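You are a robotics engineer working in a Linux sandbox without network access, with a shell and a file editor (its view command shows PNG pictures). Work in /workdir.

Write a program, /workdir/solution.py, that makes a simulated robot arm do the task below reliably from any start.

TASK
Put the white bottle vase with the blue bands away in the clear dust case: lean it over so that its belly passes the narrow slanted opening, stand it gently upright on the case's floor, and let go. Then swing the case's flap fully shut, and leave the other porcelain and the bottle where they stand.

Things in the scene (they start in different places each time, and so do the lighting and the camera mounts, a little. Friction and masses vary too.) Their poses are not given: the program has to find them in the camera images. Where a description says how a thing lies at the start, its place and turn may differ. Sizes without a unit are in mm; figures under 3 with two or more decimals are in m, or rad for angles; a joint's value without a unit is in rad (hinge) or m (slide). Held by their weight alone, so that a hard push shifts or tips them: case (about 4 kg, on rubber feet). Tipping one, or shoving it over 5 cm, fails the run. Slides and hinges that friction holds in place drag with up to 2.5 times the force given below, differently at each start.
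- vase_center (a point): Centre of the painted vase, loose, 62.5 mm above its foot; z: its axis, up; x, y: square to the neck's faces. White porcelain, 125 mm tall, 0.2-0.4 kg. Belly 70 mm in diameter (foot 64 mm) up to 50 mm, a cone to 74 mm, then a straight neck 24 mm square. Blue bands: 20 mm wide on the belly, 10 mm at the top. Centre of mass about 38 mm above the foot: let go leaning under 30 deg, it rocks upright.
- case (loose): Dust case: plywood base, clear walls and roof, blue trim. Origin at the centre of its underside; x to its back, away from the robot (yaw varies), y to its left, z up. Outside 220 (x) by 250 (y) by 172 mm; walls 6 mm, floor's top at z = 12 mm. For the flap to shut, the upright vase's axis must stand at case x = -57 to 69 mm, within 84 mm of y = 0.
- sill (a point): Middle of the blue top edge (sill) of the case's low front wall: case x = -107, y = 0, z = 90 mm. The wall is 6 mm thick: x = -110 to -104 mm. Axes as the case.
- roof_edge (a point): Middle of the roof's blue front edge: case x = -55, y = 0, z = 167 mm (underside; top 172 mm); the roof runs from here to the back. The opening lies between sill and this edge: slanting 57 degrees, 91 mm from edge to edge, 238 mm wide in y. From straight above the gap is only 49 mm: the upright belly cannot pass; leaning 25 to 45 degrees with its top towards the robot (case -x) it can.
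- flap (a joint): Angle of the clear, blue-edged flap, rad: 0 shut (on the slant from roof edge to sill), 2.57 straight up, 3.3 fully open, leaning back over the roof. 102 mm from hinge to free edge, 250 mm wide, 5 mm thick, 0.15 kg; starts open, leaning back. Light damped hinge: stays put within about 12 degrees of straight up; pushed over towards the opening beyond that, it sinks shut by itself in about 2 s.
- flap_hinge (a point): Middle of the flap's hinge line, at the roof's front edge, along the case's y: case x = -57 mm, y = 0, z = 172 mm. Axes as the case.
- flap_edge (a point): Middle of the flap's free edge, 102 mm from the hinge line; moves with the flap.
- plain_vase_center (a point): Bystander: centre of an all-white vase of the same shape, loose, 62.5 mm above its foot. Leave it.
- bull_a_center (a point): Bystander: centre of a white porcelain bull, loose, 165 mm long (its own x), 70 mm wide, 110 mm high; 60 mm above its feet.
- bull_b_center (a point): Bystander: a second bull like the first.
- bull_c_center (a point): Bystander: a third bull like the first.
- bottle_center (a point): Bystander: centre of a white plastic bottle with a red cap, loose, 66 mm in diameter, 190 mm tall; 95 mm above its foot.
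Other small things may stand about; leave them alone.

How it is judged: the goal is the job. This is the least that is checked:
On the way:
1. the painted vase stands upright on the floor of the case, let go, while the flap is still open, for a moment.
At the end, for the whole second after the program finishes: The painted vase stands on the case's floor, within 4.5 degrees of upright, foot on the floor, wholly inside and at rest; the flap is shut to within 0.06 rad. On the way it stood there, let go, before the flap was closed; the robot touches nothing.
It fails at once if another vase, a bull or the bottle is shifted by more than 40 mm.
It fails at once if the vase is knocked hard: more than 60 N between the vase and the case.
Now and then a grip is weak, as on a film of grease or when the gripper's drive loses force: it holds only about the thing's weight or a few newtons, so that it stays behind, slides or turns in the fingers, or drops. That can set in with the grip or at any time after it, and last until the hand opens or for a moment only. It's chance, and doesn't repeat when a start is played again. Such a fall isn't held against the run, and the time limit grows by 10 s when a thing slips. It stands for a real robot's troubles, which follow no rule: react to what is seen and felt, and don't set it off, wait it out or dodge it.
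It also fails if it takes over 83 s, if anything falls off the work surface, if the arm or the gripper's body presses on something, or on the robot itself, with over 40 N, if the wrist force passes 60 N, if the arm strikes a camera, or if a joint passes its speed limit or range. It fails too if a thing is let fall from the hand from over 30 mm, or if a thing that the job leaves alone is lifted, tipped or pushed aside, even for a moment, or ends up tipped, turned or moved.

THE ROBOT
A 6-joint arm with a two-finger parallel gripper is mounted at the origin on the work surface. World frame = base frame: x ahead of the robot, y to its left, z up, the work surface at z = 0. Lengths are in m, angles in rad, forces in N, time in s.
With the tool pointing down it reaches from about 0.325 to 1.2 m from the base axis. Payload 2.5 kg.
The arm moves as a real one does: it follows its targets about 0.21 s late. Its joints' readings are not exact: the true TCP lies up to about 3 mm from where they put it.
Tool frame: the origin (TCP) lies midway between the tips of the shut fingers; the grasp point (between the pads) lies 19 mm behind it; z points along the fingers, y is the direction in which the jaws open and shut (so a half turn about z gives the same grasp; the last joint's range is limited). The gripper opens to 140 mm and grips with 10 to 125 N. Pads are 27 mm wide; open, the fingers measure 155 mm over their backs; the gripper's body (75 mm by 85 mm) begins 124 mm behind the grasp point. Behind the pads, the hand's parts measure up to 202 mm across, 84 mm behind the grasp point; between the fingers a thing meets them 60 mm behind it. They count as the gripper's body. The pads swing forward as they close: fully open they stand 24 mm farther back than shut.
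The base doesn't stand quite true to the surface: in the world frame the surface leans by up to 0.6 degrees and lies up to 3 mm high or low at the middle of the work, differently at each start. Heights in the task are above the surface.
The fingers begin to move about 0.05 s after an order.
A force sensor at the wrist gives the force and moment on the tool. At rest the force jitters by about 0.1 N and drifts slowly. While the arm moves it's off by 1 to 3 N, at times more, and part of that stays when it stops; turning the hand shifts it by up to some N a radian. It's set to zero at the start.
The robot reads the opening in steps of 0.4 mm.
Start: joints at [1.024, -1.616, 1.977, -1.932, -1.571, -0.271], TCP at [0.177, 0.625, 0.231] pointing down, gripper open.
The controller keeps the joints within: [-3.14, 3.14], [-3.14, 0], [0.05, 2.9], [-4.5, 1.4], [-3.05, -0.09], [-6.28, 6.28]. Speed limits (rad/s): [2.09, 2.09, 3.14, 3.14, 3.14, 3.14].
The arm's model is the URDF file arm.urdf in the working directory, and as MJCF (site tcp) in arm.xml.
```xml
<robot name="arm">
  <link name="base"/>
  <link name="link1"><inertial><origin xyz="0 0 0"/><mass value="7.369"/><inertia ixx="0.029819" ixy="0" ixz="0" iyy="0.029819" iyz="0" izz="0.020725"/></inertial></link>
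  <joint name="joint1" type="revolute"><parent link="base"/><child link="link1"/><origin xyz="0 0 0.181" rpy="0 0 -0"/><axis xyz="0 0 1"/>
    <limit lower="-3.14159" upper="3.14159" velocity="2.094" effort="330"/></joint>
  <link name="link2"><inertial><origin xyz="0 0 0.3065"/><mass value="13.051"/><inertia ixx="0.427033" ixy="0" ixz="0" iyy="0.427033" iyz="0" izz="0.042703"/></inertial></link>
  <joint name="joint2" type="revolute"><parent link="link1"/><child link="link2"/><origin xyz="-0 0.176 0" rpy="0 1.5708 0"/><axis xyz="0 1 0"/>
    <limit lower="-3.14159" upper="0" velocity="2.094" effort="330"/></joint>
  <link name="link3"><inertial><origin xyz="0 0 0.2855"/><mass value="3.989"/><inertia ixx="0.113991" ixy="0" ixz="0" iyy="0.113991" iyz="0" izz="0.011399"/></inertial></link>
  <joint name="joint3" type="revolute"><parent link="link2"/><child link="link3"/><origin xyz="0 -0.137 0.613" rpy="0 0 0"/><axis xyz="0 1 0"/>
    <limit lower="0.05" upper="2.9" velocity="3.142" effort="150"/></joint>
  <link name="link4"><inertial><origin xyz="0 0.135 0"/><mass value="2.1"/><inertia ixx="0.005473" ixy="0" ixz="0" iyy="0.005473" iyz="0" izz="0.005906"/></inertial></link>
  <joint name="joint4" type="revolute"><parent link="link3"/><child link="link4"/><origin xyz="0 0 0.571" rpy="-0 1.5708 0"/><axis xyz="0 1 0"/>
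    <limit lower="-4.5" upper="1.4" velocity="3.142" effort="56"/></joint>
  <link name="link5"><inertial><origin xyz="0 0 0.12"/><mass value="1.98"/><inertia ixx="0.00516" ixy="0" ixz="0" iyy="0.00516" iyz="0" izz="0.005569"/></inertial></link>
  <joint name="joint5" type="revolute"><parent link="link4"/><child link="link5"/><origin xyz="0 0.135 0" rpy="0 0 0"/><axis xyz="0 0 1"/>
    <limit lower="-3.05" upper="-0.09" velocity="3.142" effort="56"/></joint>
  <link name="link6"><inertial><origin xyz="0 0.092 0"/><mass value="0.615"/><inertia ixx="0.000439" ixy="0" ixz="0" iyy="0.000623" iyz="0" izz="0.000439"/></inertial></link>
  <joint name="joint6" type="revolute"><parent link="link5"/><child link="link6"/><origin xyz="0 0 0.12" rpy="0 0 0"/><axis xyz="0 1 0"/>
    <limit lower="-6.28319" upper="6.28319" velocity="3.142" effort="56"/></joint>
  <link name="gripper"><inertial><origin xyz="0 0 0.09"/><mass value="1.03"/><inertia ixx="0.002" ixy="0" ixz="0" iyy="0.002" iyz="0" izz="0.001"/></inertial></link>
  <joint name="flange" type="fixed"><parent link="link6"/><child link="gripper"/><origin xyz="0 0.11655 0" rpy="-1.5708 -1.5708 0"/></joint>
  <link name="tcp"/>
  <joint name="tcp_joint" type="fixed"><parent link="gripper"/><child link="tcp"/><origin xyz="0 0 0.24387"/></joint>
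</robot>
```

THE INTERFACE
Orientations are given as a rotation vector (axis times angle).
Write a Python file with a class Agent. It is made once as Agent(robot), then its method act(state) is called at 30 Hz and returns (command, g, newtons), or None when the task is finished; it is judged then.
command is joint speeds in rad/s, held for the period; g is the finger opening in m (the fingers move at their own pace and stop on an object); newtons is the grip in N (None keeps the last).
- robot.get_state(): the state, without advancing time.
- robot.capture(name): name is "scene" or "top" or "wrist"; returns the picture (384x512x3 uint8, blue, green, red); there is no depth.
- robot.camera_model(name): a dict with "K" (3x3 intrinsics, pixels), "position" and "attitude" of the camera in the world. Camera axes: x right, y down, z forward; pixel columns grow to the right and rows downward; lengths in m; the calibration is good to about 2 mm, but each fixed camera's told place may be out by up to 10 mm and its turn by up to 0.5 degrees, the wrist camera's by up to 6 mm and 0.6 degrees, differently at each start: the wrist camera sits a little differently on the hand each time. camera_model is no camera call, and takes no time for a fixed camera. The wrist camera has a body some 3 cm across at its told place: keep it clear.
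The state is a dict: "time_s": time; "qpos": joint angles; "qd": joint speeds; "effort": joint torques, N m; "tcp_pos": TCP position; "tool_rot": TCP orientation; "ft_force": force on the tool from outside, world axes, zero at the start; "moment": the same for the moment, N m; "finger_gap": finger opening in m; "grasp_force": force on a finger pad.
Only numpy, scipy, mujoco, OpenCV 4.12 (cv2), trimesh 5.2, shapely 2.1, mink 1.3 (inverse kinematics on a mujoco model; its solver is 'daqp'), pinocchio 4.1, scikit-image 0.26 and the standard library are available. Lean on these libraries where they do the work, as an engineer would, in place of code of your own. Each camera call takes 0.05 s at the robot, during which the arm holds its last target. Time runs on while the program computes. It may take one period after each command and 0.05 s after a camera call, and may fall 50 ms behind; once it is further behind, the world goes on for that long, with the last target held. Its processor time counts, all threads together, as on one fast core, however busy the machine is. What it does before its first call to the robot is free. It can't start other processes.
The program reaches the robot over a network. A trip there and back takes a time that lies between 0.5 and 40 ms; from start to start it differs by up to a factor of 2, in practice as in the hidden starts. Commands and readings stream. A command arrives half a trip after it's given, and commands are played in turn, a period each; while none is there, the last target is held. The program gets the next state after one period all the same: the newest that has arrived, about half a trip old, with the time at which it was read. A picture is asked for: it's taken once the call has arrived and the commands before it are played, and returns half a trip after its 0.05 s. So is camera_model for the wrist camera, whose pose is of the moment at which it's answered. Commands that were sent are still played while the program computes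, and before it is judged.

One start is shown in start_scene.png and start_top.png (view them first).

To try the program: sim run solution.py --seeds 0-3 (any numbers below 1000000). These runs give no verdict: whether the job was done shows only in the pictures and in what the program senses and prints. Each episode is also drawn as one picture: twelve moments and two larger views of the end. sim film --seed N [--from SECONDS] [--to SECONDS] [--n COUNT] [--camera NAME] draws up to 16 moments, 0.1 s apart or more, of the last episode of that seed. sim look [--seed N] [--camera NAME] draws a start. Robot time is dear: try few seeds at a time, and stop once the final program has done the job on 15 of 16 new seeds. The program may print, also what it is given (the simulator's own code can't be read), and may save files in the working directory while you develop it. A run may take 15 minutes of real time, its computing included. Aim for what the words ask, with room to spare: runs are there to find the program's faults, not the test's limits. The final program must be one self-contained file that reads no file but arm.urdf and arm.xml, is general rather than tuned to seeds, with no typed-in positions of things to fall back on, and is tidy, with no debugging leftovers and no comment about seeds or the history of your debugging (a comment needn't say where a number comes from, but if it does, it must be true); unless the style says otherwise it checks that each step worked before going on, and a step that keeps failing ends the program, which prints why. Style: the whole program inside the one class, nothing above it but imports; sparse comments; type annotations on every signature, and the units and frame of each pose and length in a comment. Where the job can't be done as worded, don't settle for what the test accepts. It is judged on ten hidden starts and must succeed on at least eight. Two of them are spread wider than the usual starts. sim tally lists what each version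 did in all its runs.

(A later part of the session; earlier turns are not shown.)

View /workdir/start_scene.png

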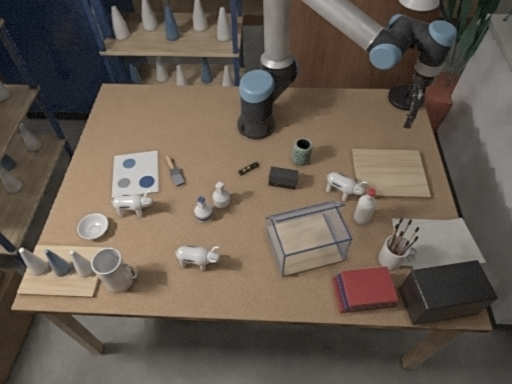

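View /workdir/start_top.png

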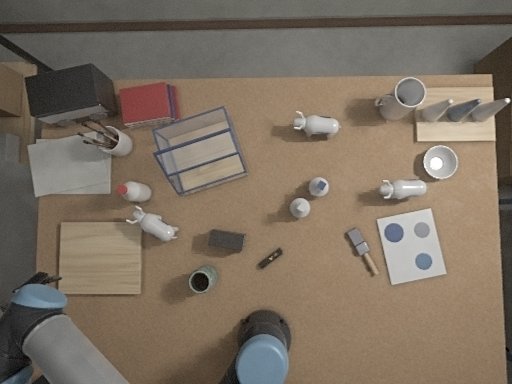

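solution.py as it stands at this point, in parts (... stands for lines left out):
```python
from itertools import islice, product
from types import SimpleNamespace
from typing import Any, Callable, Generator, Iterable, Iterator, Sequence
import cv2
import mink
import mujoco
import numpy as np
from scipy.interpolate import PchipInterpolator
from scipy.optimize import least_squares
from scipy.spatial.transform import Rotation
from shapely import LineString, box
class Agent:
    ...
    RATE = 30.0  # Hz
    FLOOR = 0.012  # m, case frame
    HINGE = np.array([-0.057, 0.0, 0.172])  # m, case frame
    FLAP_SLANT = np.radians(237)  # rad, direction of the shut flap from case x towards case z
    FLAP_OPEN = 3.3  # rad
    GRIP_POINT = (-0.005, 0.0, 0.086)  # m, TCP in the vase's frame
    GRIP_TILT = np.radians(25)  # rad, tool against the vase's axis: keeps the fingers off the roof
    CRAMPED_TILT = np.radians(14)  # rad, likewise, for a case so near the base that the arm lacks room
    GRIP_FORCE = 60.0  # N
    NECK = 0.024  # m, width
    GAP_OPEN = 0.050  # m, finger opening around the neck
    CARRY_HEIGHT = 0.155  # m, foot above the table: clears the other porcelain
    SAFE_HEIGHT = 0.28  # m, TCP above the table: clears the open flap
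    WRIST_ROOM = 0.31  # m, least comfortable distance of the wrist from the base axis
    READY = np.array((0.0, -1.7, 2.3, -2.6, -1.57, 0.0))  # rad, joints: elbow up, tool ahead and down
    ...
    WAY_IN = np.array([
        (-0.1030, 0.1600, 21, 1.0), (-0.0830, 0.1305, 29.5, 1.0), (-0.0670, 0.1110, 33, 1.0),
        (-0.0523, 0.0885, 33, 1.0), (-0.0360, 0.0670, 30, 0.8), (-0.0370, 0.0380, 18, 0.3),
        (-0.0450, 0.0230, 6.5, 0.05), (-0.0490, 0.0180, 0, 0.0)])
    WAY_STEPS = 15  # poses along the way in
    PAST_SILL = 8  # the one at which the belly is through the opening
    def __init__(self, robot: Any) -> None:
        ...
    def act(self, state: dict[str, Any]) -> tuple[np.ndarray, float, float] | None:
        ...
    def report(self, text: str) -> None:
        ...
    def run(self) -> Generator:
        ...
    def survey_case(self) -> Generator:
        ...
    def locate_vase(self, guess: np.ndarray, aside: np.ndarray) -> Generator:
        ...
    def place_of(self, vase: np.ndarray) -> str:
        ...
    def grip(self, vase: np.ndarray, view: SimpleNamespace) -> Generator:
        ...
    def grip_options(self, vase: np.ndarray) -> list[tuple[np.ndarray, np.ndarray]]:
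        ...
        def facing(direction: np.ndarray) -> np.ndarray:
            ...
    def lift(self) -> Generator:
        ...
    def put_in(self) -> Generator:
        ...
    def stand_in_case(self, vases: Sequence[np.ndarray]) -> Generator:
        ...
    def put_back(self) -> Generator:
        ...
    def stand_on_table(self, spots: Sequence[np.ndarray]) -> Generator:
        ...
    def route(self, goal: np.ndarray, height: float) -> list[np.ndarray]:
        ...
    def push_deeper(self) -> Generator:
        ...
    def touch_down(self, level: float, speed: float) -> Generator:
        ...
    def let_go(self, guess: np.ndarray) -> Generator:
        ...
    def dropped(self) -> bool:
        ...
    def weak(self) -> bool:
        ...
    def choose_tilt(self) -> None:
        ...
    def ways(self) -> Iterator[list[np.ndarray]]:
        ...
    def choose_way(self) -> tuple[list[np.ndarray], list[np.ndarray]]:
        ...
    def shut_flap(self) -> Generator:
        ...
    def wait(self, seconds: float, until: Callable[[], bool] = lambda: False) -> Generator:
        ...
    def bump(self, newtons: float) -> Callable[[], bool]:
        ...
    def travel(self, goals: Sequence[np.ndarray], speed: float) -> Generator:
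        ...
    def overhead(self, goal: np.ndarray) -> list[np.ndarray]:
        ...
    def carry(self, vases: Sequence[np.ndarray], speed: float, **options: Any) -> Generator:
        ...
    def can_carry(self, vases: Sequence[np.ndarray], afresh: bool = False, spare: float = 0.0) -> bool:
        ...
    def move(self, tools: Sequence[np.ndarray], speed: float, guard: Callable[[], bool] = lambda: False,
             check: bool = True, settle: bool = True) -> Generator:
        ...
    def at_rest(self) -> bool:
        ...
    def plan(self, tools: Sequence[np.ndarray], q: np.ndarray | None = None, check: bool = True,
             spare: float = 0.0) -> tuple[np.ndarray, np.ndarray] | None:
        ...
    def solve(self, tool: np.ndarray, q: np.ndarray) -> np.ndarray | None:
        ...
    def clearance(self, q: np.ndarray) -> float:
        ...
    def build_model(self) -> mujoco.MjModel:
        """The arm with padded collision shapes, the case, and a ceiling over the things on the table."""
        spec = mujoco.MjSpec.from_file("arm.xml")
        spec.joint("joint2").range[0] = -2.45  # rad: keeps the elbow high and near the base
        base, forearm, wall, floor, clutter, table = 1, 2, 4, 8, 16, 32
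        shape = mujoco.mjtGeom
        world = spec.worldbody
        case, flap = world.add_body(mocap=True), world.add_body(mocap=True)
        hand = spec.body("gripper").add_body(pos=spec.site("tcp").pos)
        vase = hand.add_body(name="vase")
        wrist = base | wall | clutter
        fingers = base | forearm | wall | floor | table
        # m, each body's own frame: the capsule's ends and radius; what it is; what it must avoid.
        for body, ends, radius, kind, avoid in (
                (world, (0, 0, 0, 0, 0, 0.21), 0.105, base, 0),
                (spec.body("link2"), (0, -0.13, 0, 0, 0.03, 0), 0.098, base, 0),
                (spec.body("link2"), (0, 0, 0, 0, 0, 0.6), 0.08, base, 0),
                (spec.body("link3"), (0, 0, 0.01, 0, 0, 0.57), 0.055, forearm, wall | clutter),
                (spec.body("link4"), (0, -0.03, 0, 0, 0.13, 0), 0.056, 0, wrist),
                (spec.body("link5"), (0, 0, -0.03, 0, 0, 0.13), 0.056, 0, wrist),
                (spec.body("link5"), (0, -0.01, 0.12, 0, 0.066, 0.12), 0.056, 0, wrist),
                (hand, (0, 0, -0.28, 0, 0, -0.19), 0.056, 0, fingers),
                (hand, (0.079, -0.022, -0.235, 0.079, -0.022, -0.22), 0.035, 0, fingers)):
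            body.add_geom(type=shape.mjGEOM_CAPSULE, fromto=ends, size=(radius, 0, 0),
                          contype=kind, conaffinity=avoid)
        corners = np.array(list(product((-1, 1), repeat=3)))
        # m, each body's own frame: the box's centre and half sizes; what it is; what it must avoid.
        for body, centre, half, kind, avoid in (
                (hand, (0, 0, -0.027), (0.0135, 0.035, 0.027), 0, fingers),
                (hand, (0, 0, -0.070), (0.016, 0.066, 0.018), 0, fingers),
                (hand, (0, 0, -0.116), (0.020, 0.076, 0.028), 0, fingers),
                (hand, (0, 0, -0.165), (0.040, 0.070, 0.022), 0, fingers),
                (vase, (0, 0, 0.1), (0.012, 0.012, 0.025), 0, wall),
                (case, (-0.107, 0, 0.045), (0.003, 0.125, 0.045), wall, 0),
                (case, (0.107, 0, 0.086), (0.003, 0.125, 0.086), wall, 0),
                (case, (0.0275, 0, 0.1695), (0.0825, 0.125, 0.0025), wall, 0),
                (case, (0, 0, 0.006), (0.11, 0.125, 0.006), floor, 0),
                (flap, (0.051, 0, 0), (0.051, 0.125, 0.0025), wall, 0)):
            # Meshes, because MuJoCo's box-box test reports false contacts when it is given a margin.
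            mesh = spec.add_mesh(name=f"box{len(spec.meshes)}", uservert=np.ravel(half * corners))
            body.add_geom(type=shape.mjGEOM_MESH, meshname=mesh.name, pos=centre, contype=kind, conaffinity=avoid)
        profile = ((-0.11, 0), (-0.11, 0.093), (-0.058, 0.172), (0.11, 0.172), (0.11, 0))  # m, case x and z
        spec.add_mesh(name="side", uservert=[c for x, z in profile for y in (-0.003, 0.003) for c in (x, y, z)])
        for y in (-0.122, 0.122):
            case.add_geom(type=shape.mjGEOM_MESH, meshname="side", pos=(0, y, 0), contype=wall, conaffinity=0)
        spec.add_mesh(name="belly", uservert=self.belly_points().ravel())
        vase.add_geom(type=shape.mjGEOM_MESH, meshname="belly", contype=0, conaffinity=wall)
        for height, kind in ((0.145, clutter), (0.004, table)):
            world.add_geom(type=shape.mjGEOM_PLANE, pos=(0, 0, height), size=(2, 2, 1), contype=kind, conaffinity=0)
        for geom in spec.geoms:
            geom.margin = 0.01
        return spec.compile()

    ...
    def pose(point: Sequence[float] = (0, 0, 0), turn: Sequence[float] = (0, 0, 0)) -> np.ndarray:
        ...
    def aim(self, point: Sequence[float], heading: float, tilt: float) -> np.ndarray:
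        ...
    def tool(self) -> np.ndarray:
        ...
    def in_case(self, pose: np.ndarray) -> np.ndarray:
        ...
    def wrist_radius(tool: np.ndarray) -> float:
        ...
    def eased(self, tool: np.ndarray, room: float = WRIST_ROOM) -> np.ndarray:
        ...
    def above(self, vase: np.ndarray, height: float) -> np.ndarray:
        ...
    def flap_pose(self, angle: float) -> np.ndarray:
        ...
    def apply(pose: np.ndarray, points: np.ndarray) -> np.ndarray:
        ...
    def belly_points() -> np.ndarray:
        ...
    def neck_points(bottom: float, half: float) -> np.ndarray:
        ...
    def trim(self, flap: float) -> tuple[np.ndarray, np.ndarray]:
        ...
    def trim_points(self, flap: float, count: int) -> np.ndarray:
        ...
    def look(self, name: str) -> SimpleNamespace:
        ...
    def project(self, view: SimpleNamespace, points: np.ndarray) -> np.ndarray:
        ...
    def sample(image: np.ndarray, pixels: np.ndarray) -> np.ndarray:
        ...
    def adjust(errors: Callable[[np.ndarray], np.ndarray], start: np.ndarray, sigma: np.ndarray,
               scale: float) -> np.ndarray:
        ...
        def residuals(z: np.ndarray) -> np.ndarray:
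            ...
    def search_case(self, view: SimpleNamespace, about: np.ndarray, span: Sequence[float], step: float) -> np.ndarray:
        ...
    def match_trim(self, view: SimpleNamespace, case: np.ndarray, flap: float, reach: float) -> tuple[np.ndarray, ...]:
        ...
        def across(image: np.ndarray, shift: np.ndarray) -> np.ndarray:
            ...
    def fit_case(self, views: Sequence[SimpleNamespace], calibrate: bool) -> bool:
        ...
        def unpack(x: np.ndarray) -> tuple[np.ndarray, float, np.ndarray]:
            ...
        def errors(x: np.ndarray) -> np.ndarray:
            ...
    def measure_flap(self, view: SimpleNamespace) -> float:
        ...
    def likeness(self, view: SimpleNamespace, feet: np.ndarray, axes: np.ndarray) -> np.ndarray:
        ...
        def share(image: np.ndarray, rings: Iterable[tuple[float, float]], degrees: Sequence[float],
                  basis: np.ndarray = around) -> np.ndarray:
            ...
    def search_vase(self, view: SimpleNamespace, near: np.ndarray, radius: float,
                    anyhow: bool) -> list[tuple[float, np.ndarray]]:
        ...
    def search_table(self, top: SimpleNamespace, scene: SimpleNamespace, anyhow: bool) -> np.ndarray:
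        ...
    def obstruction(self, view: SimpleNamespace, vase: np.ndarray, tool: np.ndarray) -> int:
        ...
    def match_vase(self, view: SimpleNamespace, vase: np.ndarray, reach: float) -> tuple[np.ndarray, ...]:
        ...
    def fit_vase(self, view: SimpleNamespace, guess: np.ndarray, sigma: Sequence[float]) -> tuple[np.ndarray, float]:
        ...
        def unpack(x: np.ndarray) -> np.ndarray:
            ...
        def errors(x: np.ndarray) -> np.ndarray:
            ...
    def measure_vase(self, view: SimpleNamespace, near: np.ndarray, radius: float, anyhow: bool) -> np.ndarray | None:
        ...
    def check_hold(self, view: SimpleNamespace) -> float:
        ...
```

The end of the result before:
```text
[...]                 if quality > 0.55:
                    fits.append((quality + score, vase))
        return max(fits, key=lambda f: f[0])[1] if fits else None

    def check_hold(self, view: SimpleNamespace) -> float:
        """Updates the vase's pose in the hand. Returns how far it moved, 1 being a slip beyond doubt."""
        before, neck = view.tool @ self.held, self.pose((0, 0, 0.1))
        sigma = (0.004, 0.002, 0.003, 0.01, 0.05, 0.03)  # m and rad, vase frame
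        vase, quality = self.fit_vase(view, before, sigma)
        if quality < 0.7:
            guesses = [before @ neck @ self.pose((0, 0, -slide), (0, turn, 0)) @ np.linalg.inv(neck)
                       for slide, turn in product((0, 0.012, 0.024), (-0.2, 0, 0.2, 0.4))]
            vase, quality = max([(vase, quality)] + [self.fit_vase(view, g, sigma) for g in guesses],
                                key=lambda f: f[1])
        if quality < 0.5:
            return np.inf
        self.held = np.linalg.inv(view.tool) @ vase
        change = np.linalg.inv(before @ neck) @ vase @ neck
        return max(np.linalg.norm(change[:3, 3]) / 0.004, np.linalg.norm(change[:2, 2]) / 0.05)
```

```bash
cd /workdir && grep -n "box-box" solution.py && sed -i "s/box-box test reports false/box-box test can report false/" solution.py && awk 'length>120' solution.py | wc -l && python3 -c "import ast;ast.parse(open('solution.py').read())" && cat solution.py
```

```bash
cd /workdir && sim tally
```

```text
584:            # Meshes, because MuJoCo's box-box test reports false contacts when it is given a margin.
0
from itertools import islice, product
from types import SimpleNamespace
from typing import Any, Callable, Generator, Iterable, Iterator, Sequence

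import cv2
import mink
import mujoco
import numpy as np
from scipy.interpolate import PchipInterpolator
from scipy.optimize import least_squares
from scipy.spatial.transform import Rotation
from shapely import LineString, box


class Agent:
    """Stands the painted vase in the dust case and shuts the flap.

    Lengths are in m and angles in rad. A pose is a 4x4 matrix, in the world frame unless its comment
    says otherwise; numbers written to the right of `frame @` are in that frame, and to the left of a
    pose, in the world's. The vase's frame has its origin at the middle of the foot and z along the axis.
    """

    RATE = 30.0  # Hz
    FLOOR = 0.012  # m, case frame
    HINGE = np.array([-0.057, 0.0, 0.172])  # m, case frame
    FLAP_SLANT = np.radians(237)  # rad, direction of the shut flap from case x towards case z
    FLAP_OPEN = 3.3  # rad
    GRIP_POINT = (-0.005, 0.0, 0.086)  # m, TCP in the vase's frame
    GRIP_TILT = np.radians(25)  # rad, tool against the vase's axis: keeps the fingers off the roof
    CRAMPED_TILT = np.radians(14)  # rad, likewise, for a case so near the base that the arm lacks room
    GRIP_FORCE = 60.0  # N
    NECK = 0.024  # m, width
    GAP_OPEN = 0.050  # m, finger opening around the neck
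    CARRY_HEIGHT = 0.155  # m, foot above the table: clears the other porcelain
    SAFE_HEIGHT = 0.28  # m, TCP above the table: clears the open flap
    WRIST_ROOM = 0.31  # m, least comfortable distance of the wrist from the base axis
    READY = np.array((0.0, -1.7, 2.3, -2.6, -1.57, 0.0))  # rad, joints: elbow up, tool ahead and down
    # Way in: the foot's x and z (m, case frame), the lean (degrees), the share of the sideways swing.
    WAY_IN = np.array([
        (-0.1030, 0.1600, 21, 1.0), (-0.0830, 0.1305, 29.5, 1.0), (-0.0670, 0.1110, 33, 1.0),
        (-0.0523, 0.0885, 33, 1.0), (-0.0360, 0.0670, 30, 0.8), (-0.0370, 0.0380, 18, 0.3),
        (-0.0450, 0.0230, 6.5, 0.05), (-0.0490, 0.0180, 0, 0.0)])
    WAY_STEPS = 15  # poses along the way in
    PAST_SILL = 8  # the one at which the belly is through the opening

    def __init__(self, robot: Any) -> None:
        self.robot = robot
        self.model = self.build_model()
        self.kin = mink.Configuration(self.model)
        self.reach = mink.FrameTask("tcp", "site", position_cost=1.0, orientation_cost=0.3, lm_damping=0.1)
        self.limits = [mink.ConfigurationLimit(self.model, min_distance_from_limits=0.04)]  # rad
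        self.state: dict[str, Any] = {}
        self.q = np.zeros(6)  # rad, the arm's joint target
        self.gap = 0.14  # m, ordered finger opening
        self.mount = np.eye(4)  # wrist camera in the tool frame
        self.wrist_k = np.eye(3)  # px, wrist camera intrinsics
        self.case = np.eye(4)
        self.flap = self.FLAP_OPEN  # rad
        self.held: np.ndarray | None = None  # vase in the tool frame while gripped
        self.home = np.eye(4)  # where the vase last stood on the table
        self.tilt = self.GRIP_TILT  # rad, of the grip that takes the vase in
        self.blocked: set[int] = set()  # grip options that ran into something
        self.job = self.run()

    def act(self, state: dict[str, Any]) -> tuple[np.ndarray, float, float] | None:
        self.state = state
        try:
            target = next(self.job, None)
        except RuntimeError as reason:
            self.report(f"stopped: {reason}")
            return None
        if target is None:
            return None
        speeds = (target - self.q) * self.RATE
        self.q = target
        return speeds, self.gap, self.GRIP_FORCE

    def report(self, text: str) -> None:
        print(f"{self.state['time_s']:.1f} s: {text}")

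    # ---- The job. Each step yields one joint target per period.

    def run(self) -> Generator:
        self.q = np.array(self.state["qpos"])
        camera = self.robot.camera_model("wrist")
        self.wrist_k = camera["K"]
        self.mount = np.linalg.inv(self.tool()) @ self.pose(camera["position"], camera["attitude"])
        aside = self.pose((0, 0, 0.09)) @ self.tool()  # out of the fixed cameras' way
        overview = self.look("top"), self.look("scene")
        workspace = self.pose((0.62, 0, 0))  # middle of the searched part of the table
        self.case = self.search_case(overview[0], workspace, (0.26, 0.48, 0.9), 0.010)
        vase = self.search_table(*overview, anyhow=False)
        yield from self.move([aside], 0.4, settle=False)
        yield from self.survey_case()
        self.choose_tilt()
        for _ in range(7):
            vase, view = yield from self.locate_vase(vase, aside)
            place = self.place_of(vase)
            if place == "stowed":
                yield from self.shut_flap()
                x, y, _ = self.in_case(vase)[:3, 3]  # m, case frame
                self.report(f"done: vase at case x = {x:.3f} m, y = {y:.3f} m; flap at {self.flap:.2f} rad")
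                return
            if place == "table":
                self.home = vase
            if (yield from self.grip(vase, view)):
                if place == "lying":
                    yield from self.stand_on_table([self.apply(vase, np.array((0, 0, 0.04))), self.home[:3, 3]])
                elif place == "inside":
                    yield from self.push_deeper()
                elif place == "perched" or (yield from self.lift()):
                    yield from self.put_in()
            vase = yield from self.let_go(vase)
        raise RuntimeError("the vase is still not in the case after repeated tries")

    def survey_case(self) -> Generator:
        """Measures the case, and the wrist camera's mounting error, from three sides."""
        # The TCP (m, case frame), then the tool's heading and tilt (degrees).
        stations = ((-0.07, -0.01, 0.33, 55, 15), (-0.135, 0, 0.24, 0, 35), (-0.06, 0.02, 0.32, -50, 20))
        for _ in range(2):
            views = []
            for x, y, z, heading, tilt in stations:
                yield from self.travel([self.case @ self.aim((x, y, z), *np.radians((heading, tilt)))], 0.5)
                views.append(self.look("wrist"))
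                if len(views) == 1:
                    self.case = self.search_case(views[0], self.case, (0.04, 0.04, 0.1), 0.003)
            if self.fit_case(views, calibrate=True):
                return
        raise RuntimeError("the case's blue trim was not found")

    def locate_vase(self, guess: np.ndarray, aside: np.ndarray) -> Generator:
        """Returns the vase's pose and the wrist picture that shows it, looking ever farther around the guess."""
        self.gap = self.GAP_OPEN
        for stage in ("close", "far", "fixed cameras"):
            if stage == "far":
                self.gap = 0.14  # m: the fingers hide less
                yield from self.travel([self.above(guess, 0.42)], 0.4)
                view = self.look("wrist")
                found = self.measure_vase(view, guess, 0.4, anyhow=True)
                if found is None:
                    continue
                guess = found
            if stage == "fixed cameras":
                yield from self.travel([aside], 0.5)
                guess = self.search_table(self.look("top"), self.look("scene"), anyhow=True)
            stations = [self.above(guess, self.SAFE_HEIGHT)]
            if self.place_of(guess) in ("perched", "inside", "stowed"):
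                spot = (-0.05, np.clip(self.in_case(guess)[1, 3], -0.05, 0.05), 0)  # m, case frame
                stations = [self.case @ self.pose(spot, (0, 0, turn)) @ self.aim((-0.095, 0.02, 0.245), 0, 0.6)
                            for turn in (0, 0.3, -0.3, 0.6, -0.6)]
            yield from self.travel(stations, 0.35)
            view = self.look("wrist")
            for radius, anyhow in ((0.05, False), (0.2, True)):
                vase = self.measure_vase(view, guess, radius, anyhow)
                if vase is not None:
                    return vase, view
        raise RuntimeError("the painted vase was not found")

    def place_of(self, vase: np.ndarray) -> str:
        local = self.in_case(vase)
        x, y, z = local[:3, 3]  # m, case frame
        if local[2, 2] < 0.5:
            return "lying"
        if abs(x) > 0.125 or abs(y) > 0.125:
            return "table"
        if z > 0.06:
            return "perched"
        return "stowed" if -0.055 < x < 0.066 and abs(y) < 0.081 and z < 0.02 else "inside"

    def grip(self, vase: np.ndarray, view: SimpleNamespace) -> Generator:
        """Closes the fingers on the neck. Returns whether they hold it."""
        self.gap = self.GAP_OPEN
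        lying = self.place_of(vase) == "lying"
        options = list(enumerate(self.grip_options(vase)))
        if lying:
            options.sort(key=lambda o: self.obstruction(view, vase, o[1][0] @ o[1][1]) // 3)
        for number, (turned, grip) in options:
            near = turned @ grip @ self.pose((0, 0, -0.09 if lying else -0.075))
            if number not in self.blocked and self.plan(self.overhead(near) + [turned @ grip]) is not None:
                break
        else:
            raise RuntimeError("there is no clear way to the vase's neck")
        yield from self.move(self.overhead(near), 0.3)
        closer, quality = self.fit_vase(self.look("wrist"), vase, (0.003, 0.003, 0.0005, 0.003, 0.003, 0.1))
        if quality > 0.6:
            turned = closer @ np.linalg.inv(vase) @ turned
        if not (yield from self.move([turned @ grip], 0.03 if lying else 0.06, guard=self.bump(5), check=False)):
            self.report("the hand met something on its way to the neck")
            self.blocked.add(number)
            return False
        self.blocked.clear()
        self.gap = 0.0
        yield from self.wait(1.0, lambda: self.state["grasp_force"] > 0.8 * self.GRIP_FORCE)
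        yield from self.wait(0.25)
        self.held = np.linalg.inv(grip)
        if self.weak():
            self.report("the grip is weak")
        return not self.weak()

    def grip_options(self, vase: np.ndarray) -> list[tuple[np.ndarray, np.ndarray]]:
        """The vase's pose turned about its axis, each with a tool pose in that frame; the best first."""
        def facing(direction: np.ndarray) -> np.ndarray:
            x, y, _ = direction @ vase[:3, :3]
            return vase @ self.pose(turn=(0, 0, np.arctan2(y, x)))

        if self.place_of(vase) == "lying":
            # The tool's angle to the axis (degrees), and where it crosses the axis (m, vase frame).
            holds = ((55, 0.103), (68, 0.099), (42, 0.105), (80, 0.096), (92, 0.092), (92, 0.105))
            return [(facing(-self.case[:3, 2]), self.aim((0, 0, z), 0, np.radians(tilt)) @ self.pose((0, 0, 0.012)))
                    for tilt, z in holds]
        square = sorted((vase @ self.pose(turn=(0, 0, k * np.pi / 2)) for k in range(4)),
                        key=lambda v: -v[:3, 0] @ self.case[:3, 0])
        askew = [facing(self.case[:3, 0]) @ self.pose(turn=(0, 0, k * np.pi / 4)) for k in (0, 1, -1, 2, -2)]
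        tilt = self.GRIP_TILT if self.place_of(vase) == "inside" else self.tilt
        return [(v, self.aim(self.GRIP_POINT, 0, tilt)) for v in square[:3] + askew]

    def lift(self) -> Generator:
        """Lifts the vase off the table. Returns whether it came along; if not, it is set down again."""
        self.check_hold(self.look("wrist"))
        start = self.tool()
        yield from self.move([self.pose((0, 0, 0.015)) @ start], 0.05, guard=self.dropped, check=False)
        if not self.weak() and self.check_hold(self.look("wrist")) < 1:
            return True
        self.report("the vase slipped as it was lifted")
        yield from self.touch_down(0.0, 0.012)
        return False

    def put_in(self) -> Generator:
        """Takes the vase through the opening and stands it on the floor, or back on the table if it slips."""
        for _ in range(3):
            approach, way = self.choose_way()
            bump = self.bump(12)
            arrived = yield from self.carry(approach, 0.22, guard=lambda: bump() or self.weak(), settle=False)
            if arrived:
                arrived = yield from self.carry([self.case @ way[0]], 0.12, guard=lambda: bump() or self.weak())
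            view = self.look("wrist")
            if self.weak() or self.check_hold(view) > 2:
                break
            if not arrived:
                continue
            self.fit_case([view], calibrate=False)
            vases = [self.case @ v for v in way]
            if not self.can_carry(vases):
                continue
            bump = self.bump(8)
            yield from self.carry(vases[:self.PAST_SILL + 1], 0.05, guard=lambda: bump() or self.dropped())
            if self.dropped():
                return
            foot = (self.tool() @ self.held)[:3, 3]
            index = int(np.argmin([np.linalg.norm(v[:3, 3] - foot) for v in vases]))
            if index >= self.PAST_SILL - 1:
                yield from self.stand_in_case(vases[index + 1:])
                return
            self.report("the vase touched the opening and is drawn back")
            yield from self.carry(vases[index::-1], 0.05, guard=self.bump(20), check=False)
            if self.weak() or self.check_hold(self.look("wrist")) > 2:
                break
        if not self.dropped():
            yield from self.put_back()

    def stand_in_case(self, vases: Sequence[np.ndarray]) -> Generator:
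        """Rights the vase along the rest of the way in, as it now sits in the hand, and lowers it to the floor."""
        before = self.held
        self.check_hold(self.look("wrist"))
        if not self.can_carry(vases):
            self.held = before
        bump = self.bump(7)
        yield from self.carry(vases, 0.05, guard=lambda: bump() or self.dropped(), check=False)
        yield from self.touch_down(self.FLOOR, 0.007)

    def put_back(self) -> Generator:
        """Returns a vase that is slipping to where it stood, to grip it afresh."""
        self.report("the vase is slipping and goes back to the table")
        local = self.in_case(self.tool() @ self.held)
        if local[2, 2] < 0.99:
            upright = self.case @ self.pose((min(local[0, 3], -0.16), local[1, 3], self.CARRY_HEIGHT + 0.01))
            tool = self.eased(upright @ np.linalg.inv(self.held))
            if self.plan([tool]) is not None:
                yield from self.move([tool], 0.12, guard=self.dropped)
        if not self.dropped():
            self.check_hold(self.look("wrist"))
            yield from self.stand_on_table([self.home[:3, 3]])

    def stand_on_table(self, spots: Sequence[np.ndarray]) -> Generator:
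        """Stands the held vase on the table at the first of the world points (m) that the arm can reach."""
        jaws = self.in_case(self.tool())[:3, 1]
< truncated lines 289-739 >
...mespace, case: np.ndarray, flap: float, reach: float) -> tuple[np.ndarray, ...]:
        """For points along the trim: whether a bar lies within reach px across it, its pixel, the normal."""
        points = self.apply(case, self.trim_points(flap, 14))
        pixels = self.project(view, points)
        normals = np.gradient(pixels, axis=1)[..., ::-1].reshape(-1, 2) * (1, -1)
        normals /= np.linalg.norm(normals, axis=1, keepdims=True)
        depths = (points - view.camera[:3, 3]) @ view.camera[:3, 2]
        half = (self.trim(flap)[1][:, None] / 2 * view.k[0, 0] / depths).reshape(-1, 1)
        pixels = pixels.reshape(-1, 2)
        offsets = np.arange(-reach, reach + 0.1, 0.2)

        def across(image: np.ndarray, shift: np.ndarray) -> np.ndarray:
            return self.sample(image, pixels[:, None] + (offsets + shift)[..., None] * normals[:, None])

        rise, fall = (np.maximum(across(view.blue, s * (half - 1)) - across(view.blue, s * (half + 1)), 0)
                      for s in (-1, 1))
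        strength = np.sqrt(rise * fall) * across(view.free, -half - 1) * across(view.free, half + 1)
        return strength.max(1) > 0.04, pixels + offsets[strength.argmax(1), None] * normals, normals

    def fit_case(self, views: Sequence[SimpleNamespace], calibrate: bool) -> bool:
        """Fits the case and flap, and if asked the camera mount, to the trim. Keeps only a good fit."""
        # Unknowns: the case's shift (m) and turn (rad) in its own frame, the flap's turn, the mount's likewise.
        if calibrate:
            sigma = np.array((0.03, 0.03, 0.002, 0.004, 0.004, 0.1, 0.03) + (0.003,) * 3 + (0.006,) * 3)
        else:
            sigma = np.array((0.004, 0.004, 0.001, 0.001, 0.001, 0.01, 0.03))

        def unpack(x: np.ndarray) -> tuple[np.ndarray, float, np.ndarray]:
            mount = self.mount @ self.pose(x[7:10], x[10:]) if calibrate else self.mount
            for view in views:
                view.camera = view.tool @ mount
            return self.case @ self.pose(x[:3], x[3:6]), self.flap + x[6], mount

        def errors(x: np.ndarray) -> np.ndarray:
            case, flap, _ = unpack(x)
            points = self.apply(case, self.trim_points(flap, 14)).reshape(-1, 3)
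            return np.concatenate([((self.project(view, points) - pixels) * normals).sum(1)[seen]
                                   for view, (seen, pixels, normals) in zip(views, matches)])

        x = np.zeros(len(sigma))
        for reach in (16, 8, 3) if calibrate else (6, 3):
            matches = [self.match_trim(view, *unpack(x)[:2], reach) for view in views]
            x = self.adjust(errors, x, sigma, reach / 4)
        if (np.abs(errors(x)) < 1).sum() < 40 * len(views):
            return False
        self.case, self.flap, self.mount = unpack(x)
        return True

    def measure_flap(self, view: SimpleNamespace) -> float:
        """The flap's angle (rad): the widest at which all three of its bars are seen, else the last known."""
        angles = np.arange(-0.1, 3.45, 0.02)
        seen = []
        for angle in angles:
            bars = self.match_trim(view, self.case, angle, 1.0)[0].reshape(-1, 14)
            seen.append(bars[-3:].mean(1).min() > 0.55)
        if not any(seen):
            return self.flap
        last = np.flatnonzero(seen)[-1]
        return float(angles[np.array(seen) & (angles > angles[last] - 0.15)].mean())

    def likeness(self, view: SimpleNamespace, feet: np.ndarray, axes: np.ndarray) -> np.ndarray:
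        """How much the picture looks like the painted vase (0 to 1), for each foot position (m) and axis."""
        blue = np.clip((view.blue - 0.01) / 0.07, 0, 1)
        pale = np.clip((view.blue + 0.17) / 0.08, 0, 1)
        white = (pale - blue) * np.clip(view.image[..., 0] / np.median(view.image[..., 0]) * 3 - 2, 0, 1)
        eye = view.camera[:3, 3] - feet - 0.06 * axes
        eye /= np.linalg.norm(eye, axis=1, keepdims=True)
        side = np.cross(axes, eye)
        broadside = np.linalg.norm(side, axis=1)
        side /= broadside[:, None] + 1e-9
        around = np.stack([np.cross(side, axes), side, axes], axis=1)
        facing = np.stack([np.cross(side, eye), side, axes], axis=1)

        def share(image: np.ndarray, rings: Iterable[tuple[float, float]], degrees: Sequence[float],
                  basis: np.ndarray = around) -> np.ndarray:
            # Rings are (radius, height) in m, vase frame; 0 degrees is the side towards the camera.
            points = np.array([(r * np.cos(a), r * np.sin(a), z) for r, z in rings for a in np.radians(degrees)])
            pixels = self.project(view, feet[:, None] + points @ basis)
            seen = self.sample(view.free, pixels)
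            return ((self.sample(image, pixels) * seen).sum(1) + 0.25) / (seen.sum(1) + 0.6)

        cap = share(blue, [(0.007, 0.121)], range(0, 360, 60))
        around_cap = 1 - share(blue, [(0.024, 0.121)], range(0, 360, 45), facing)
        cone = share(white, [(0.028, 0.056)], range(-90, 91, 30))
        neck = share(white, [(0.007, 0.08), (0.007, 0.097)], (-90, 90))
        band = share(blue, [(0.035, 0.028)], range(-60, 61, 30))
        outside = 1 - share(pale, [(0.044, 0.02), (0.044, 0.05)], (-110, -90, 90, 110))
        weight = np.clip(2 * broadside - 0.8, 0, 1)
        marks = (cap + weight * band * (0.5 + 0.5 * neck) * 2) / (1 + 2 * weight)
        return marks * around_cap ** 2 * (0.2 + 0.8 * cone) * (0.5 + 0.5 * outside)

    def search_vase(self, view: SimpleNamespace, near: np.ndarray, radius: float,
                    anyhow: bool) -> list[tuple[float, np.ndarray]]:
        """Scores and poses of the likeliest vases within radius m of a pose: standing, or if anyhow, fallen too."""
        # The foot's height (m), the axis's turn away from upright (rad), both in the case frame.
        stances = [(0.0, (0, 0, 0)), (self.FLOOR, (0, 0, 0))]
        if anyhow:
            stances += [(0.088, (0, lean, 0)) for lean in (0.0, 0.1, 0.2, 0.3)]
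            stances += [(0.035, np.pi / 2 * np.array((np.cos(a), np.sin(a), 0))) for a in np.arange(36) * np.pi / 18]
        camera = self.in_case(view.camera)
        stride = max(1, round(0.003 * view.k[0, 0] / camera[2, 3]))
        rows, columns = np.nonzero(view.blue[::stride, ::stride] > 0.03)
        rays = np.c_[columns * stride, rows * stride, np.ones(len(rows))] @ (camera[:3, :3] @ np.linalg.inv(view.k)).T
        poses = []
        for height, turn in stances:
            stance = self.pose(turn=turn)
            # Each blue pixel is taken for the vase's top or, if the vase lies, for its belly band.
            paint = 0.122 * stance[:3, 2] if stance[2, 2] > 0.5 else 0.028 * stance[:3, 2] + (0, 0, 0.033)
            start = camera[:3, 3] - paint
            feet = start + rays * (height - start[2]) / rays[:, 2:]
            middle = feet + 0.04 * stance[:3, 2]
            within = (np.abs(middle[:, :2]) < (0.125, 0.14)).all(1)
            keep = within == (height in (self.FLOOR, 0.088))
            keep &= np.linalg.norm((feet - self.in_case(near)[:3, 3])[:, :2], axis=1) < radius
            block = np.tile(stance, (keep.sum(), 1, 1))
            block[:, :3, 3] = feet[keep]
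            poses.append(self.case @ block)
        poses = np.concatenate(poses)
        scores = self.likeness(view, poses[:, :3, 3], poses[:, :3, 2]) if len(poses) else np.zeros(0)
        found = []
        while len(found) < 5 and scores.max(initial=0) > 0.15:
            best = scores.argmax()
            found.append((scores[best], poses[best]))
            scores[np.linalg.norm((poses - poses[best])[:, :3, 2:] * (0.06, 1), axis=(1, 2)) < 0.04] = 0
        return found

    def search_table(self, top: SimpleNamespace, scene: SimpleNamespace, anyhow: bool) -> np.ndarray:
        """The painted vase's pose, roughly, from the fixed cameras, which may disagree by some 20 mm."""
        shifts = np.array(list(product(*[np.arange(-0.024, 0.025, 0.004)] * 2, (0,))))
        found = [(score + self.likeness(scene, v[:3, 3] + shifts, np.tile(v[:3, 2], (len(shifts), 1))).max(), v)
                 for score, v in self.search_vase(top, self.case, 0.75, anyhow)]
        if not found:
            raise RuntimeError("the fixed cameras do not see the painted vase")
        return max(found, key=lambda f: f[0])[1]

    def obstruction(self, view: SimpleNamespace, vase: np.ndarray, tool: np.ndarray) -> int:
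        """How many low points of the open hand at a tool pose are seen against neither table nor vase."""
        outline = ((0.033, 0.0), (0.036, -0.015), (0.038, -0.03), (0.04, -0.045), (0.07, -0.06), (0.075, -0.09))
        hand = self.apply(tool, np.array([(x, side * (y - inward), z) for y, z in outline  # m, tool frame
                                          for x, side, inward in product((-0.018, 0, 0.018), (-1, 1), (0, 0.01))]))
        things = np.uint8((view.blue > -0.12) & (view.free > 0.5))
        for solid in (self.belly_points(), self.neck_points(0.06, 0.017)):
            hull = cv2.convexHull(np.int32(self.project(view, self.apply(vase, solid))))
            cv2.fillConvexPoly(things, hull, 0)
            cv2.polylines(things, [hull], True, 0, 5)
        return int((self.sample(things, self.project(view, hand[:, None])).ravel() * (hand[:, 2] < 0.11)).sum())

    def match_vase(self, view: SimpleNamespace, vase: np.ndarray, reach: float) -> tuple[np.ndarray, ...]:
        """Outline points (m, vase frame) with their edges' pixels and normals, and the share that has one."""
        cap, neck = self.neck_points(0.115, 0.0119), self.neck_points(0.06, 0.015)
        offsets = np.arange(-reach, reach + 0.1, 0.2)
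        found, shares = [], []
        # Each outlined part, with the least blueness expected inside it.
        for solid, level in ((cap, 0.02), (self.belly_points(), -0.17)):
            corners = self.project(view, self.apply(vase, solid))
            loop = cv2.convexHull(np.float32(corners), returnPoints=False).ravel()
            loop = np.r_[loop, loop[0]]
            edges = np.diff(corners[loop], axis=0)
            knots = np.r_[0, np.cumsum(np.linalg.norm(edges, axis=1))]
            along = (np.arange(40) + 0.5) / 40 * knots[-1]
            points = np.stack([np.interp(along, knots, c) for c in solid[loop].T], axis=1)
            normals = edges[np.searchsorted(knots, along) - 1, ::-1] * (1, -1)
            normals /= np.linalg.norm(normals, axis=1, keepdims=True)
            pixels = self.project(view, self.apply(vase, points))
            line = pixels[:, None] + offsets[:, None] * normals[:, None]
            out = normals[:, None]
            # A gripped vase's top stands out in front of the fingers.
            free = np.ones_like(view.free) if solid is cap and self.held is not None else view.free
            visible = self.sample(free, pixels[:, None]).ravel() > 0.5
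            inside, outside = self.sample(view.blue, line - 2 * out), self.sample(view.blue, line + 2 * out)
            drop = (inside - outside) * (inside > level) * self.sample(free, line + out)
            if solid is not cap:
                cover = cv2.convexHull(np.float32(self.project(view, self.apply(vase, neck))))
                visible &= [cv2.pointPolygonTest(cover, tuple(p), False) < 0 for p in pixels]
                visible &= self.sample(view.blue, pixels[:, None] + 5 * out).ravel() < 0.05
                drop *= outside < -0.06
            # Blueness picks the edge; the plain colour step places it without bias.
            step = np.linalg.norm(self.sample(view.image, line - out) - self.sample(view.image, line + out), axis=2)
            best = offsets[(step * (np.abs(offsets - offsets[drop.argmax(1), None]) < 1.1)).argmax(1)]
            good = visible & (drop.max(1) > 0.027)
            found.append((points[good], (pixels + best[:, None] * normals)[good], normals[good]))
            shares.append((good & (np.abs(best) < 1.3)).sum() / max(visible.sum(), 10))
        return *(np.vstack(part) for part in zip(*found)), np.mean(shares)

    def fit_vase(self, view: SimpleNamespace, guess: np.ndarray, sigma: Sequence[float]) -> tuple[np.ndarray, float]:
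        """The vase pose that fits its outline, and the share that fits. sigma: m and rad, at the neck."""
        neck = self.pose((0, 0, 0.1))

        def unpack(x: np.ndarray) -> np.ndarray:
            return guess @ neck @ self.pose(x[:3], x[3:]) @ np.linalg.inv(neck)

        def errors(x: np.ndarray) -> np.ndarray:
            return ((self.project(view, self.apply(unpack(x), points)) - pixels) * normals).sum(1)

        x = np.zeros(6)
        for reach in (9, 5, 3):
            points, pixels, normals, _ = self.match_vase(view, unpack(x), reach)
            x = self.adjust(errors, x, np.array(sigma), reach / 4)
        return unpack(x), self.match_vase(view, unpack(x), 3)[3]

    def measure_vase(self, view: SimpleNamespace, near: np.ndarray, radius: float, anyhow: bool) -> np.ndarray | None:
        """The pose of the vase at rest within radius m of a pose, or None."""
        hinge = self.project(view, self.apply(self.case, self.trim(self.flap)[0][1]))
        depth = np.linalg.norm(view.camera[:3, 3] - self.apply(self.case, self.HINGE))
        cv2.line(view.free, *np.int32(hinge), 0, int(0.011 * view.k[0, 0] / depth) + 1)
        fits = []
        for score, guess in self.search_vase(view, near, radius, anyhow):
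            sigma = {"lying": (0.0015, 0.0015, 0.004, 0.03, 0.03, 0.5),  # m and rad, vase frame
                     "perched": (0.004, 0.004, 0.002, 0.05, 0.05, 0.5),
                     }.get(self.place_of(guess), (0.01, 0.01, 0.0005, 0.004, 0.004, 0.5))
            for turn in np.radians((0, 30, 60)):
                vase, quality = self.fit_vase(view, guess @ self.pose(turn=(0, 0, turn)), sigma)
                if quality > 0.55:
                    fits.append((quality + score, vase))
        return max(fits, key=lambda f: f[0])[1] if fits else None

    def check_hold(self, view: SimpleNamespace) -> float:
        """Updates the vase's pose in the hand. Returns how far it moved, 1 being a slip beyond doubt."""
        before, neck = view.tool @ self.held, self.pose((0, 0, 0.1))
        sigma = (0.004, 0.002, 0.003, 0.01, 0.05, 0.03)  # m and rad, vase frame
        vase, quality = self.fit_vase(view, before, sigma)
        if quality < 0.7:
            guesses = [before @ neck @ self.pose((0, 0, -slide), (0, turn, 0)) @ np.linalg.inv(neck)
                       for slide, turn in product((0, 0.012, 0.024), (-0.2, 0, 0.2, 0.4))]
            vase, quality = max([(vase, quality)] + [self.fit_vase(view, g, sigma) for g in guesses],
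                                key=lambda f: f[1])
        if quality < 0.5:
            return np.inf
        self.held = np.linalg.inv(view.tool) @ vase
        change = np.linalg.inv(before @ neck) @ vase @ neck
        return max(np.linalg.norm(change[:3, 3]) / 0.004, np.linalg.norm(change[:2, 2]) / 0.05)
```

```text
versions 1-4: 5 runs
version 5, dev/logged.py: 4 runs, on seeds 1-4; peak wrist force 6 N, highest fall 0 mm, largest shift of a thing to be left alone 0 mm
version 6, dev/injected.py: 1 runs, on seeds 5; peak wrist force 5 N, highest fall 0 mm, largest shift of a thing to be left alone 0 mm
version 7, dev/injected.py: 1 runs, on seeds 6; peak wrist force 7 N, highest fall 0 mm, largest shift of a thing to be left alone 0 mm
version 8, dev/injected.py: 1 runs, on seeds 5; peak wrist force 4 N, highest fall 52 mm, largest shift of a thing to be left alone 0 mm
version 9, dev/injected.py: 1 runs, on seeds 6; peak wrist force 9 N, highest fall 22 mm, largest shift of a thing to be left alone 0 mm
version 10, dev/injected.py: 1 runs, on seeds 7; peak wrist force 52 N, highest fall 52 mm, largest shift of a thing to be left alone 36 mm
version 11, dev/injected.py: 1 runs, on seeds 8; peak wrist force 11 N, highest fall 25 mm, largest shift of a thing to be left alone 0 mm
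version 12, dev/injected.py: 1 runs, on seeds 7; peak wrist force 21 N, highest fall 36 mm, largest shift of a thing to be left alone 0 mm
version 13, dev/logged.py: 6 runs, on seeds 100-105; peak wrist force 8 N, highest fall 0 mm, largest shift of a thing to be left alone 0 mm
version 14, dev/logged.py: 1 runs, on seeds 102; peak wrist force 6 N, highest fall 0 mm, largest shift of a thing to be left alone 0 mm
version 15, dev/logged.py: 1 runs, on seeds 101; peak wrist force 6 N, highest fall 0 mm, largest shift of a thing to be left alone 0 mm
version 16, dev/logged.py: 1 runs, on seeds 101; peak wrist force 9 N, highest fall 2 mm, largest shift of a thing to be left alone 0 mm
The program as it stands hasn't run.
```

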